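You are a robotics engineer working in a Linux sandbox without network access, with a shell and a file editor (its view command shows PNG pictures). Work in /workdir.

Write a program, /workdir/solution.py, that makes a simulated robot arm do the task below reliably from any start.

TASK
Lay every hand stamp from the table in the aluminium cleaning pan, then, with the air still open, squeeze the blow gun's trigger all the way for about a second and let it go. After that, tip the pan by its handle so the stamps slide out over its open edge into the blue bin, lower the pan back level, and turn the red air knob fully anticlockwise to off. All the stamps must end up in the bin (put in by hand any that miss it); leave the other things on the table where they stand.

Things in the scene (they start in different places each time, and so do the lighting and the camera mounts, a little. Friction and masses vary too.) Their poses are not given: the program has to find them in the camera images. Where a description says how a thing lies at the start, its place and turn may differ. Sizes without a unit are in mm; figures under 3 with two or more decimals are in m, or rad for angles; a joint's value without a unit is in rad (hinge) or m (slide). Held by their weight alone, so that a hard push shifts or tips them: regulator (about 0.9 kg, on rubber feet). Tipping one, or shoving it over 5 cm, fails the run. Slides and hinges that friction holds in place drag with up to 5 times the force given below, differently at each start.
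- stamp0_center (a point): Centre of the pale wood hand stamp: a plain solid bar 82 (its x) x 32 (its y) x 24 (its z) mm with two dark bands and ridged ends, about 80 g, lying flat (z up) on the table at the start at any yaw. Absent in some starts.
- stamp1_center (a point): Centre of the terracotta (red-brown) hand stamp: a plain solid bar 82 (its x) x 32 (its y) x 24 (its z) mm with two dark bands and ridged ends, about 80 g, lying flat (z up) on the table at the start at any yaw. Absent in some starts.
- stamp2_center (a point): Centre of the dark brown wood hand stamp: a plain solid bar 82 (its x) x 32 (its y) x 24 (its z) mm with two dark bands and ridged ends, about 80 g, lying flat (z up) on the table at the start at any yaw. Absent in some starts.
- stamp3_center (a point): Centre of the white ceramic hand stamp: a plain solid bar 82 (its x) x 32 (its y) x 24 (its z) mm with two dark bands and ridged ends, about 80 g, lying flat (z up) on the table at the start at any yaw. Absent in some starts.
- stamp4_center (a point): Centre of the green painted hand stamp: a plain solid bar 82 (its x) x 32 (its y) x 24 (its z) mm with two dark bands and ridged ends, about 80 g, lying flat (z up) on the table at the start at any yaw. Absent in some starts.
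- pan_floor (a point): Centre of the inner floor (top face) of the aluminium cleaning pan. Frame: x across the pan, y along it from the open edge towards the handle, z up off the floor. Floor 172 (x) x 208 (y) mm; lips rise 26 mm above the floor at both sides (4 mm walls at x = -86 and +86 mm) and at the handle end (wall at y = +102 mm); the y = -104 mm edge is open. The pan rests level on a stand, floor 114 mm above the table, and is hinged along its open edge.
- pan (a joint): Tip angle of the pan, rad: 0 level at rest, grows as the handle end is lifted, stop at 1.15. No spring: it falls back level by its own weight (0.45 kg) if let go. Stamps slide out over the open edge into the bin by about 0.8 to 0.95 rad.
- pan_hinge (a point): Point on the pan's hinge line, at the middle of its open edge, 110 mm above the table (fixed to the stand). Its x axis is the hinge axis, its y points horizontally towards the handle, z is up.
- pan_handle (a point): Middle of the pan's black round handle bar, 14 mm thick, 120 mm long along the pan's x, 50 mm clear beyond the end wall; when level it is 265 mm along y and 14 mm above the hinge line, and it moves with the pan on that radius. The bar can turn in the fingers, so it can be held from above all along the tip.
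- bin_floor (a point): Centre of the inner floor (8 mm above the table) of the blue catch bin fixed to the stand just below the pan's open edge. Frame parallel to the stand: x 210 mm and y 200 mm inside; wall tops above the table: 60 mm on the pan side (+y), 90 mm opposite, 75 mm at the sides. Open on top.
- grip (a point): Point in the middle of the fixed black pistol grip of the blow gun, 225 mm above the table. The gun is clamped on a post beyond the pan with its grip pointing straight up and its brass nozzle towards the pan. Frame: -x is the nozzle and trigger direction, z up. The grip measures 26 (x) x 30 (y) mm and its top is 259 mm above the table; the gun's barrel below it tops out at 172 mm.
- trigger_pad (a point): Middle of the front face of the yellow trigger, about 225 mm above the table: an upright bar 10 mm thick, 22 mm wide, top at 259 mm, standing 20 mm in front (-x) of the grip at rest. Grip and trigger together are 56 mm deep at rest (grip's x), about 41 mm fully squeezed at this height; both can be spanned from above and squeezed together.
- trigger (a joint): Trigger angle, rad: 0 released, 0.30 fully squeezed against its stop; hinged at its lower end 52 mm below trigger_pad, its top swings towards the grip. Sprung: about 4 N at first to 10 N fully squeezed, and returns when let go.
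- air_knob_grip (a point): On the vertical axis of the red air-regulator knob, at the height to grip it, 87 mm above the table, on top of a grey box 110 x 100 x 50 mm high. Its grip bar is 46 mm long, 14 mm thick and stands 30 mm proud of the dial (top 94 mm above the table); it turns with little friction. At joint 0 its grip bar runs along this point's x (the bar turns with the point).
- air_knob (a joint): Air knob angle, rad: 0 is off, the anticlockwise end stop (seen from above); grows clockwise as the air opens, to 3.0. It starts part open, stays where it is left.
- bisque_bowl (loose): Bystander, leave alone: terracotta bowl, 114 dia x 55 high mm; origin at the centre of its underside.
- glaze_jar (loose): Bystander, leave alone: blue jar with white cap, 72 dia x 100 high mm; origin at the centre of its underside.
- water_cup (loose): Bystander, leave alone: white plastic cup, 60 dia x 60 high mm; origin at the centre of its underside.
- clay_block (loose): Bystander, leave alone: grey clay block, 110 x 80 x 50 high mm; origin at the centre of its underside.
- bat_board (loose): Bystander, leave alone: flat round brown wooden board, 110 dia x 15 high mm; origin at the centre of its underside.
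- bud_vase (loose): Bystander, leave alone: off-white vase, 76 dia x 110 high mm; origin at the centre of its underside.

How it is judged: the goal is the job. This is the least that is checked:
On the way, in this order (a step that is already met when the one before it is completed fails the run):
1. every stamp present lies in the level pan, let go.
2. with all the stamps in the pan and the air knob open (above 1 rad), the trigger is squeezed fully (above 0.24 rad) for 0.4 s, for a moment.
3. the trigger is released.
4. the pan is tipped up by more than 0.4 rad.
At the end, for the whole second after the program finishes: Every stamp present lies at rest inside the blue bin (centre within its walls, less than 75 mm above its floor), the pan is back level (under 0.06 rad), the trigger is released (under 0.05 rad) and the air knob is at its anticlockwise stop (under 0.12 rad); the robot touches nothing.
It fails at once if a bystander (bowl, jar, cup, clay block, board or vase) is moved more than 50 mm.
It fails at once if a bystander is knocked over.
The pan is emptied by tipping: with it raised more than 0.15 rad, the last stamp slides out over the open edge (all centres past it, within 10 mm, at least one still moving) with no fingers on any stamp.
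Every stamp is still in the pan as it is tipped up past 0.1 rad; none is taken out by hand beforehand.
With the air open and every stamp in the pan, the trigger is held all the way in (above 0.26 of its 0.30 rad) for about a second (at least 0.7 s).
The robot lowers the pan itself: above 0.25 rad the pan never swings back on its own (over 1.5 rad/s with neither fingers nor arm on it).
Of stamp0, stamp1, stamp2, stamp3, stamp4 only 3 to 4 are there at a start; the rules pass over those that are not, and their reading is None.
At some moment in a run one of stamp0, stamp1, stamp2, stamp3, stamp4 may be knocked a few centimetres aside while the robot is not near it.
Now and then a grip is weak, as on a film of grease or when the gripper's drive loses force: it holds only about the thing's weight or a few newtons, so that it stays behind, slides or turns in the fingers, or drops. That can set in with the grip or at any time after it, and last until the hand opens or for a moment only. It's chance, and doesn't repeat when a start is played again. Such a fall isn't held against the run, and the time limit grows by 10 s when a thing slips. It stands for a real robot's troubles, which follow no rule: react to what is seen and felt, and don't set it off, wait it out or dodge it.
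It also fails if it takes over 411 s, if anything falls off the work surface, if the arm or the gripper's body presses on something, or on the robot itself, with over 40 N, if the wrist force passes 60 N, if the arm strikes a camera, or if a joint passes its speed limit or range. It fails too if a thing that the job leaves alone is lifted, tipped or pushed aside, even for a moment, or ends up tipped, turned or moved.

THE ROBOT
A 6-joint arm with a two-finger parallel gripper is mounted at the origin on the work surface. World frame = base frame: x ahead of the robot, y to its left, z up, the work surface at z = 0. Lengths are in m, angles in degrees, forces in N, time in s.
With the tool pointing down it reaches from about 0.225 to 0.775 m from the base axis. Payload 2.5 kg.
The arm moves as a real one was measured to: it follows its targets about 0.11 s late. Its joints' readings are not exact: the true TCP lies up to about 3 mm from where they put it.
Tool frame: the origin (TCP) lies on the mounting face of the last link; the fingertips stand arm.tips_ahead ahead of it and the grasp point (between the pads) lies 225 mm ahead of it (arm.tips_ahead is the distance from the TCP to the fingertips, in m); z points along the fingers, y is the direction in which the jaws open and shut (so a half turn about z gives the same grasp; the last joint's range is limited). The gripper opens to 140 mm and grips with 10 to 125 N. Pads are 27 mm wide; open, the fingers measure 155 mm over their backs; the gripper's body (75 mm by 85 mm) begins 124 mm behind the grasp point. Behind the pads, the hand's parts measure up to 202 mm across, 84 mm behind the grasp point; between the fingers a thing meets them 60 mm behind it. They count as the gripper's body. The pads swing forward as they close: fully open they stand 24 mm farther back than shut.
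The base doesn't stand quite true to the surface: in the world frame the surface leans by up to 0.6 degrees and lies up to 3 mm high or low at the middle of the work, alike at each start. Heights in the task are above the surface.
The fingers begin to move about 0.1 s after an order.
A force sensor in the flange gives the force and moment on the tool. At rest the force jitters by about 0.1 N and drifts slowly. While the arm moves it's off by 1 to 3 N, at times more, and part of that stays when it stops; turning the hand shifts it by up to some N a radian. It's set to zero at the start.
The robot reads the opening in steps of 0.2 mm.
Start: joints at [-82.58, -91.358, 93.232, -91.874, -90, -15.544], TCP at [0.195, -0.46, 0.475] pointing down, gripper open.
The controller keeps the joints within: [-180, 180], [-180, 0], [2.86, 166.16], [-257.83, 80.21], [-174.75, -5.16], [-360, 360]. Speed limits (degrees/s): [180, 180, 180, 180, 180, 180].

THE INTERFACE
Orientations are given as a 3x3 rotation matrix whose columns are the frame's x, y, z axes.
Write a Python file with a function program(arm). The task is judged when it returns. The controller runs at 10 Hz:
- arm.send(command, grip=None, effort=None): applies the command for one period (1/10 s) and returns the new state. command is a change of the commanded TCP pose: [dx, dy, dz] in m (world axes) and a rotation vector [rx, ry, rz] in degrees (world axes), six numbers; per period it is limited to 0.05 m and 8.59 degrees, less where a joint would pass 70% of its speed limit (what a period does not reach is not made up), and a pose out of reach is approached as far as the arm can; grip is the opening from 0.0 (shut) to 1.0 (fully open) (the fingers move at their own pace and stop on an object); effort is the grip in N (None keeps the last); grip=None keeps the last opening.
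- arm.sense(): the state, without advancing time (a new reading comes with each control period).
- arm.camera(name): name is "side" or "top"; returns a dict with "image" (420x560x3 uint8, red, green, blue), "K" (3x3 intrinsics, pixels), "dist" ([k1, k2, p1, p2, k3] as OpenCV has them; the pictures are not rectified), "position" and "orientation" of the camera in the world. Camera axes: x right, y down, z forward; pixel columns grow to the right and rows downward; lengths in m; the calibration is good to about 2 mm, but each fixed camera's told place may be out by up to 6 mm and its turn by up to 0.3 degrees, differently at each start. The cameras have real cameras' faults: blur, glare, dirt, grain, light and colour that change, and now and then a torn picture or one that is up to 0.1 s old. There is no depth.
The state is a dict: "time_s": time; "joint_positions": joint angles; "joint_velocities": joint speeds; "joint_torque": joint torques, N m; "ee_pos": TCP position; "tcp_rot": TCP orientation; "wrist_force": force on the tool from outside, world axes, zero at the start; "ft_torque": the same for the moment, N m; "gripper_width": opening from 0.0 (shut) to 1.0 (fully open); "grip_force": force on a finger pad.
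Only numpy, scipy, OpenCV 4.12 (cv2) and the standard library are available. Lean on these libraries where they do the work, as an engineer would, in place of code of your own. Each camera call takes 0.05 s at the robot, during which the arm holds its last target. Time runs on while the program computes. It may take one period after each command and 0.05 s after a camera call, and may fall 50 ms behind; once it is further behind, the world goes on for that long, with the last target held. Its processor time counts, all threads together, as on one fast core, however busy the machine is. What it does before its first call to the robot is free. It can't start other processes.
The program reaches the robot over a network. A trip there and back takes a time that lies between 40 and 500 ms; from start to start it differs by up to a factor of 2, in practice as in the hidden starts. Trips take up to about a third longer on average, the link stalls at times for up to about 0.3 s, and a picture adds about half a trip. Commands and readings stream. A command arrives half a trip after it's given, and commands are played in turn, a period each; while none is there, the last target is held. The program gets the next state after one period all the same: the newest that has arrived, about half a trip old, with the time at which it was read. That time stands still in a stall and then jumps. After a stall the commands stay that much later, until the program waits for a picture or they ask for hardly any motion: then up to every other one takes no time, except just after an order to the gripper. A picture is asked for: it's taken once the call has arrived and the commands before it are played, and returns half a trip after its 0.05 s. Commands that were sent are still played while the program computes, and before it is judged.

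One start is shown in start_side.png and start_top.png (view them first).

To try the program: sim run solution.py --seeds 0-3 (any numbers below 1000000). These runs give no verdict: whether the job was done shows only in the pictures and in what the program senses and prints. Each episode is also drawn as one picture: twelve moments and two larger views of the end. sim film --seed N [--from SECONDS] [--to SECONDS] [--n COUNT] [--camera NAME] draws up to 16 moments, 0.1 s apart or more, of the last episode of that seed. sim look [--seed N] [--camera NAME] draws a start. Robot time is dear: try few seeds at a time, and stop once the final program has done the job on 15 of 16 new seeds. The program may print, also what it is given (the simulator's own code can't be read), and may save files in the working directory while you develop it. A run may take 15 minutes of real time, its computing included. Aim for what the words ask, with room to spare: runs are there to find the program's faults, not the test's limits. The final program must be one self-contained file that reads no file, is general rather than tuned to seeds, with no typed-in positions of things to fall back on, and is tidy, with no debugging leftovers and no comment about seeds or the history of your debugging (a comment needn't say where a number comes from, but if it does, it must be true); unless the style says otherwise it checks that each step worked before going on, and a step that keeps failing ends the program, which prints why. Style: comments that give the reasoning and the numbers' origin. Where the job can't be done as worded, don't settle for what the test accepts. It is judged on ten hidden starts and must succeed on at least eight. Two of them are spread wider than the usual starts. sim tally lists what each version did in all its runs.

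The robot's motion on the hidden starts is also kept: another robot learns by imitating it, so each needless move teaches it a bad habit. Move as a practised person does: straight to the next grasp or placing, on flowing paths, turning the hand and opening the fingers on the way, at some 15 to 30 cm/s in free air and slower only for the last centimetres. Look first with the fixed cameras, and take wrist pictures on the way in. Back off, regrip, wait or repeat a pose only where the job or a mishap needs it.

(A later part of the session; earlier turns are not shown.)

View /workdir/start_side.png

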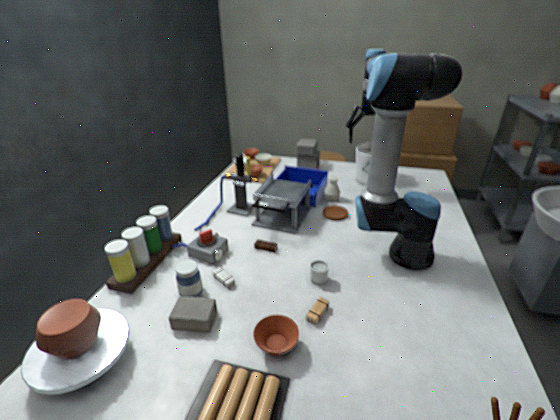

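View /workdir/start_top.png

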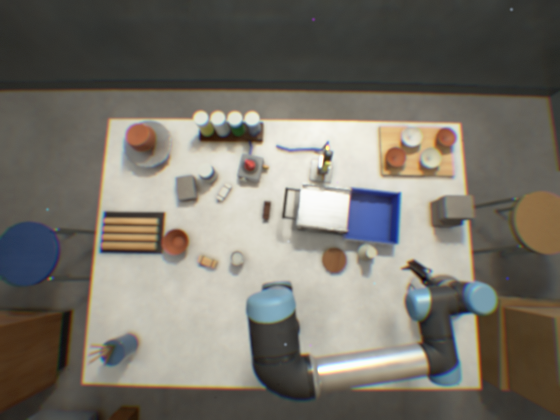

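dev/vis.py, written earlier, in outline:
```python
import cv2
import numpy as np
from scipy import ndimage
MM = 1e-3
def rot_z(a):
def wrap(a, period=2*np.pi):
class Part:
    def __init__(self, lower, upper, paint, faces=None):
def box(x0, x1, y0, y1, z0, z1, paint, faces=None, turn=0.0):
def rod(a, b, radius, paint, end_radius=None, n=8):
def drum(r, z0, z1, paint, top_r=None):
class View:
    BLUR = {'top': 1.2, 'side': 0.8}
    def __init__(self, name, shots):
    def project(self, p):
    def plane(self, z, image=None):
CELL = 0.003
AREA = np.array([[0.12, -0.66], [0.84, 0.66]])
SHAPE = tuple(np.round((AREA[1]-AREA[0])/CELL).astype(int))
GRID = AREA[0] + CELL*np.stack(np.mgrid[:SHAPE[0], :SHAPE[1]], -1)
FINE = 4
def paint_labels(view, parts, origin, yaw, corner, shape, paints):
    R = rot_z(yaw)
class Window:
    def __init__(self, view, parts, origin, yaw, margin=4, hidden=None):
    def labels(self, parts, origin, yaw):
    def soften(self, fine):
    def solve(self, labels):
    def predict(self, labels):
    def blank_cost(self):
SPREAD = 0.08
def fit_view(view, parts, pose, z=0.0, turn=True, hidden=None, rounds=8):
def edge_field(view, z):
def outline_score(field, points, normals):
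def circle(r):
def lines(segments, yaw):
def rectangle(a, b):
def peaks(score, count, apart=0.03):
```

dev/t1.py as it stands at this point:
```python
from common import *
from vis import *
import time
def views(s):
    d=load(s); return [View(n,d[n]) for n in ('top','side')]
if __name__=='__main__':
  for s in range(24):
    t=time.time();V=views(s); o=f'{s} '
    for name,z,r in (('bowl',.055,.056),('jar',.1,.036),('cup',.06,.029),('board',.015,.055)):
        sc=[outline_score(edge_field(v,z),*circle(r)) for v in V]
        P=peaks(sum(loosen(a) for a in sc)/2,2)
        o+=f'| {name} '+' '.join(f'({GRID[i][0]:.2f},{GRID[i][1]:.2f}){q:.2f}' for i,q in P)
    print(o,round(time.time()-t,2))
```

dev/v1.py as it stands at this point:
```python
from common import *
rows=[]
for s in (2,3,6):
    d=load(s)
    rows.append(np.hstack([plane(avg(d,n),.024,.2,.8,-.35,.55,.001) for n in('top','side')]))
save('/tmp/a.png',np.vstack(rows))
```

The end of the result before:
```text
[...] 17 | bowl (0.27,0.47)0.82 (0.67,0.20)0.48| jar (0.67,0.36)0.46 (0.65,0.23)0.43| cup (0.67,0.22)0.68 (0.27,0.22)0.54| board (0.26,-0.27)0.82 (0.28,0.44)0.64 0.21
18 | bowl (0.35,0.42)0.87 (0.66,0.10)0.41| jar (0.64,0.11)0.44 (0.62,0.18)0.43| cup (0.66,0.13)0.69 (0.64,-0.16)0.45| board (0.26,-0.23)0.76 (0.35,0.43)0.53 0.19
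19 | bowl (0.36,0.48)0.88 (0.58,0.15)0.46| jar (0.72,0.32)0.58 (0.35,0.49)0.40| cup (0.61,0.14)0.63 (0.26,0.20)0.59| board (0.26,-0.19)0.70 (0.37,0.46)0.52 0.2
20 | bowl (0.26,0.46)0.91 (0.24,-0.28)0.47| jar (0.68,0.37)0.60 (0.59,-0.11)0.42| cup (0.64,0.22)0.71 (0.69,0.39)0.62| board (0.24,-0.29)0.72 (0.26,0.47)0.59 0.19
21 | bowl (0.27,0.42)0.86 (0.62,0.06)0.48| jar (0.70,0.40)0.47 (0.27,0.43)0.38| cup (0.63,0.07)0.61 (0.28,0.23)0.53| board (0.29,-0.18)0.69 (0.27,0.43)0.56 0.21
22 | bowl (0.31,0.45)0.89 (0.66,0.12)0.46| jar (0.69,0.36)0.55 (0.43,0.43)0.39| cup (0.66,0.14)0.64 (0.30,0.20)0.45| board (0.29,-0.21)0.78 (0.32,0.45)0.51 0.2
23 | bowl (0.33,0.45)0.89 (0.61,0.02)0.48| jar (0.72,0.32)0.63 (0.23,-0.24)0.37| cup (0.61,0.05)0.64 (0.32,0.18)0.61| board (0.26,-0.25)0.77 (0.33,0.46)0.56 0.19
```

```bash
cd /workdir/dev; cat > models.py <<'E'
from vis import *
G=dict(bin_y=-95,base_x=100,base_y0=10,base_y1=240,base_z=8,arm_x=56,leg_x=80,leg_y=195,leg=8,
 gx0=-50,gx1=50,gy=42,gz=10,post=18,postx=0,postz=125,clamp=22,clampz=142,bar0=-55,bar1=45,barr=14,noz=-82,tail=65,
 h1x=75,h1z=150,h2x=90,h2y=10,h2z=15,h3x=85,h3y=150,h4x=100,h4y=205,
 rx=55,ry=50,rcx=0,rcy=0,ring=33,ringz=53,dial=23,gau_y=22,gau_z=28,gau_r=19,gau_x=64,nipx=5,nipy=78,nipz=30,
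 k1x=80,k1y=5,k1z=20,k2x=125,k2y=25,k3x=180,k3y=20,band=24,bandw=1.7,jar0=45,jar1=82)
def pan(g=G):
    b=g['bin_y']
    return [box(-g['base_x'],g['base_x'],g['base_y0'],g['base_y1'],0,g['base_z'],'plate'),
      box(-105,105,b-100,b+100,0,8,'blue',[4]),box(-109,109,b-104,b-100,0,90,'blue'),
      box(105,109,b-100,b+100,0,75,'blue'),box(-109,-105,b-100,b+100,0,75,'blue'),box(-109,109,b+100,b+104,0,60,'blue'),
      *[box(s*g['leg_x']-g['leg'],s*g['leg_x']+g['leg'],g['leg_y']-g['leg'],g['leg_y']+g['leg'],8,108,'leg') for s in (-1,1)],
      box(-88,88,0,208,108,114,'floor'),box(84,88,0,208,114,140,'lip'),box(-88,-84,0,208,114,140,'lip'),box(-88,88,204,208,114,140,'end'),
      *[rod((s*g['arm_x'],208,124),(s*g['arm_x'],265,124),5,'black') for s in(-1,1)],rod((-60,265,124),(60,265,124),7,'black')]
def gun(g=G):
    p,c,x=g['post'],g['clamp'],g['postx']
    H=[(g['tail'],0,158),(g['h1x'],0,g['h1z']),(g['h2x'],g['h2y'],g['h2z']),(g['h3x'],g['h3y'],5),(g['h4x'],g['h4y'],5)]
    return [*[rod(a,b,4,'hose',n=4) for a,b in zip(H,H[1:])],box(g['gx0'],g['gx1'],-g['gy'],g['gy'],0,g['gz'],'plate'),box(x-p,x+p,-p,p,g['gz'],g['postz'],'post'),
      box(x-c,x+c,-c,c,g['postz'],g['clampz'],'clamp'),rod((g['noz'],0,158),(g['tail'],0,158),5,'brass',n=4),rod((g['bar0'],0,158),(g['bar1'],0,158),g['barr'],'barrel'),
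      box(-13,13,-15,15,172,259,'black'),box(-43,-33,-11,11,173,259,'yellow')]
def knob(turn,g=G):
    return [drum(g['ring'],50,g['ringz'],'black'),drum(g['dial'],g['ringz'],64,'red'),box(-23,23,-7,7,64,94,'bar',turn=turn)]
def regulator(turn,g=G):
    x,y=g['rcx'],g['rcy']
    H=[(g['rx'],0,g['k1z']),(g['k1x'],g['k1y'],g['k1z']),(g['k2x'],g['k2y'],5),(g['k3x'],g['k3y'],5)]
    return [*[rod(a,b,4,'hose',n=4) for a,b in zip(H,H[1:])],rod((g['nipx'],-45,g['nipz']),(g['nipx'],-g['nipy'],g['nipz']),7,'brass'),
      box(x-g['rx'],x+g['rx'],y-g['ry'],y+g['ry'],4,50,'grey'),rod((x-g['rx'],g['gau_y'],g['gau_z']),(-g['gau_x'],g['gau_y'],g['gau_z']),g['gau_r'],'gauge'),*knob(turn,g)]
def stamp(g=G):
    b,w=g['band'],g['bandw']
    return [box(-41,41,-16,16,0,24,'body'),*[box(s*b-w,s*b+w,-16,16,0,24,'band',[0,2,4]) for s in(-1,1)]]
E
cat > t2.py <<'E'
from t1 import *
from models import *
def scan(V,segs,z,yaws):
    F=[edge_field(v,z) for v in V]
    S=np.stack([sum(loosen(outline_score(f,*lines(segs,a))) for f in F)/len(F) for a in yaws])
    return S.max(0),yaws[S.argmax(0)]
def overlay(v,parts,pose,w,h,k,z=0):
    o=np.r_[pose[:2],z]; R=rot_z(pose[2])
    allp=v.project(np.vstack([p.corners for p in parts])@R.T+o); u0,v0=((allp.min(0)+allp.max(0))/2-(w/2,h/2)).astype(int).clip(0)
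    im=cv2.resize((v.image[v0:v0+h,u0:u0+w].clip(0,1.2)/1.2)**.8*255,None,fx=k,fy=k,interpolation=cv2.INTER_CUBIC)
    paints=sorted({p.paint for p in parts})
    L=paint_labels(v,parts,o,pose[2],np.array([u0,v0]),(h,w),paints)
    L=cv2.resize(L,im.shape[1::-1],interpolation=cv2.INTER_NEAREST)
    e=(L!=np.roll(L,1,0))|(L!=np.roll(L,1,1)); im[e]=im[e]*.4+np.array([0,255,0])*.6
    return im
def coarse(V):
    top=V[0]
    m=top.plane(.07); blue=(m[...,2]-m[...,0])/(m.sum(2)+.15)
    mask=cv2.morphologyEx((blue>.5*cv2.blur(blue,(40,40)).max()).astype(np.uint8),cv2.MORPH_OPEN,np.ones((9,9),np.uint8))
    c=max(cv2.findContours(mask,cv2.RETR_EXTERNAL,cv2.CHAIN_APPROX_NONE)[0],key=cv2.contourArea)
    (j,i),wh,a=cv2.minAreaRect(c); centre=AREA[0]+CELL*np.array([i,j]); yaw=wrap(-np.radians(a),np.pi/2)
    P=np.r_[centre+rot_z(yaw)[:2,1]*.1,yaw]
    def both(z,f): return np.sqrt(np.prod([loosen(cv2.GaussianBlur(f(v.plane(z)),(0,0),2)).clip(0) for v in V],0))
    red=both(.075,lambda m:(m[...,0]-2*m[...,1]+m[...,2]*.8)/(m.sum(2)+.3)); K=GRID[peaks(red,1)[0][0]]
    yel=both(.235,lambda m:(np.minimum(m[...,0],m[...,1])-m[...,2])-.5*np.abs(m[...,0]-m[...,1])); yel[np.linalg.norm(GRID-P[:2],axis=2)>.35]=0
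    T=GRID[peaks(yel,1)[0][0]]
    return P,K,T,peaks(red,2),peaks(yel,2)
if __name__=='__main__':
  res={};rows=[]
  for s in range(24):
    V=views(s); P,K,T,a,b=coarse(V); t=time.time()
    r={}
    for name,parts,starts in (('pan',pan(),[P]),('gun',gun(),[np.r_[T+rot_z(a)[:2,0]*.038,a] for a in (-.25,0,.25)]),('reg',regulator(.8),[np.r_[K,a] for a in(-.3,0,.3)])):
        r[name]=[]
        for v in V:
            f=[fit_view(v,parts,p) for p in starts]
            r[name].append(min(f,key=lambda x:x[1].cost-x[1].blank_cost())[0])
    res[s]=r
    print(s,np.round([x[1] for x in a+b],2),*[f"{n} {np.round(r[n][0],3)} {np.round((r[n][1]-r[n][0])*[1e3,1e3,57]).astype(int)}" for n in r],round(time.time()-t,1))
    if s in(3,7,20): rows.append(np.hstack([overlay(v,p,r[n][i],w,110,4) for n,p,w in (('pan',pan(),130),('gun',gun(),70),('reg',regulator(.8),65)) for i,v in enumerate(V)]))
  save('/tmp/a.png',np.vstack(rows)); pickle.dump(res,open('poses.pkl','wb'))
E
export OMP_NUM_THREADS=1 OPENBLAS_NUM_THREADS=1; python3 t2.py
```

View /tmp/a.png

```text
0 [0.17 0.16 0.36 0.21] pan [ 0.463 -0.362 -0.115] [-9 14  0] gun [ 0.673 -0.237  0.035] [-5  3 -7] reg [ 0.375 -0.537 -0.081] [-22  29  -5] 1.5
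1 [0.26 0.19 0.28 0.1 ] pan [ 0.47  -0.372  0.107] [  7 -11   0] gun [ 0.639 -0.243  0.103] [ 11 -17  -5] reg [0.628 0.009 0.08 ] [ 5 -8 -2] 1.5
2 [0.27 0.23 0.31 0.12] pan [ 0.492 -0.27  -0.089] [-1 10 -1] gun [ 0.699 -0.157 -0.265] [ 5 -3  1] reg [ 0.676  0.189 -0.177] [-2  2 -4] 1.6
3 [0.28 0.19 0.27 0.1 ] pan [ 0.477 -0.258  0.034] [ 5  0 -1] gun [ 0.659 -0.139 -0.109] [ 12 -10  -3] reg [0.676 0.169 0.09 ] [ 4  2 -3] 1.6
4 [0.36 0.33 0.38 0.15] pan [ 0.403 -0.256 -0.133] [-2  9  2] gun [ 0.597 -0.16  -0.238] [ 8 -2  2] reg [0.57  0.188 0.092] [-4  3  0] 1.4
5 [0.33 0.23 0.31 0.13] pan [ 0.49  -0.339 -0.053] [ 2 10  0] gun [ 0.677 -0.238 -0.192] [ 7 -2 -1] reg [ 0.63   0.115 -0.099] [-1  2  0] 1.6
6 [0.43 0.37 0.41 0.1 ] pan [ 0.448 -0.342 -0.052] [-3  9  1] gun [ 0.643 -0.208  0.143] [  6 -11 -17] reg [0.621 0.088 0.265] [2 1 3] 1.5
7 [0.2  0.18 0.28 0.13] pan [ 0.41  -0.166 -0.054] [5 3 0] gun [ 0.62  -0.029  0.128] [-7 -8 -6] reg [ 0.591  0.25  -0.072] [ 6  2 -4] 1.7
8 [0.43 0.33 0.34 0.12] pan [ 0.49  -0.341  0.053] [-5 -2  1] gun [ 0.671 -0.211 -0.05 ] [ -3 -10  -2] reg [0.638 0.077 0.062] [ -2  -8 -13] 1.4
9 [0.32 0.13 0.23 0.1 ] pan [ 0.523 -0.285  0.066] [ -1 -10   0] gun [ 0.708 -0.121  0.252] [-7  8 -3] reg [ 0.645  0.159 -0.202] [-10  12   2] 1.4
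10 [0.21 0.15 0.41 0.12] pan [ 0.448 -0.216 -0.095] [-5  9  1] gun [ 0.635 -0.143 -0.013] [ 1 -1 -4] reg [0.597 0.26  0.044] [ -5   7 -10] 1.3
11 [0.21 0.09 0.35 0.11] pan [ 0.42  -0.307 -0.121] [8 3 1] gun [ 0.608 -0.175 -0.162] [15 -5 -2] reg [ 0.627  0.143 -0.009] [17 -7  2] 1.3
12 [0.34 0.29 0.21 0.09] pan [ 0.496 -0.31   0.083] [ 6 -5  2] gun [ 0.691 -0.207  0.168] [ 2 -2  4] reg [ 0.657  0.1   -0.221] [ 9 -9 19] 1.3
13 [0.29 0.15 0.31 0.1 ] pan [ 0.48  -0.207 -0.05 ] [-8 -3  0] gun [ 0.672 -0.071 -0.255] [-6 -9  1] reg [0.652 0.245 0.309] [-11  -7   1] 1.3
14 [0.25 0.19 0.08 0.07] pan [ 0.419 -0.407  0.104] [11 -7 -1] gun [ 0.668 -0.256 -0.223] [ 3 21 22] reg [ 0.557  0.045 -0.202] [ 8 -4  3] 1.3
15 [0.3  0.23 0.15 0.09] pan [ 0.477 -0.241 -0.113] [-5  5  0] gun [ 0.68  -0.168 -0.152] [-2  1 -5] reg [0.645 0.212 0.142] [-4 -3 10] 1.1
16 [0.19 0.18 0.18 0.1 ] pan [ 0.446 -0.301 -0.038] [ 9 -8  0] gun [ 0.646 -0.231  0.135] [  2 -13 -14] reg [ 0.502 -0.495 -0.092] [ 4 -4  7] 1.2
17 [0.35 0.22 0.34 0.12] pan [ 0.511 -0.196 -0.026] [  5 -14   0] gun [ 0.701 -0.09   0.063] [  8 -20  -3] reg [0.671 0.229 0.158] [  9 -14  -4] 1.2
18 [0.27 0.22 0.38 0.1 ] pan [ 0.478 -0.29  -0.123] [-5 17  2] gun [ 0.679 -0.177  0.111] [5 4 4] reg [0.658 0.117 0.289] [-2  7 -1] 1.1
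19 [0.27 0.14 0.23 0.13] pan [ 0.433 -0.288 -0.105] [-2 -5  0] gun [ 0.627 -0.183 -0.108] [ 6 -4  2] reg [0.605 0.144 0.122] [ 0 -3  0] 1.2
20 [0.37 0.24 0.28 0.07] pan [ 0.455 -0.231 -0.007] [4 3 1] gun [ 0.636 -0.13   0.148] [ 12 -19 -11] reg [ 0.637  0.216 -0.034] [ 6 -4 -4] 1.1
21 [0.26 0.16 0.21 0.12] pan [ 0.457 -0.379 -0.08 ] [-8  4 -1] gun [ 0.667 -0.248 -0.262] [-4 -2  3] reg [0.64  0.062 0.235] [-8  3  0] 1.1
22 [0.29 0.2  0.2  0.07] pan [ 0.509 -0.319  0.055] [ 6 11 -1] gun [ 0.697 -0.153  0.191] [  2 -16 -11] reg [ 0.666  0.139 -0.148] [ 1  4 -9] 1.2
23 [0.33 0.32 0.23 0.14] pan [ 0.43  -0.389 -0.092] [8 2 1] gun [ 0.643 -0.266 -0.202] [6 5 2] reg [ 0.608  0.046 -0.044] [2 3 4] 1.1
```

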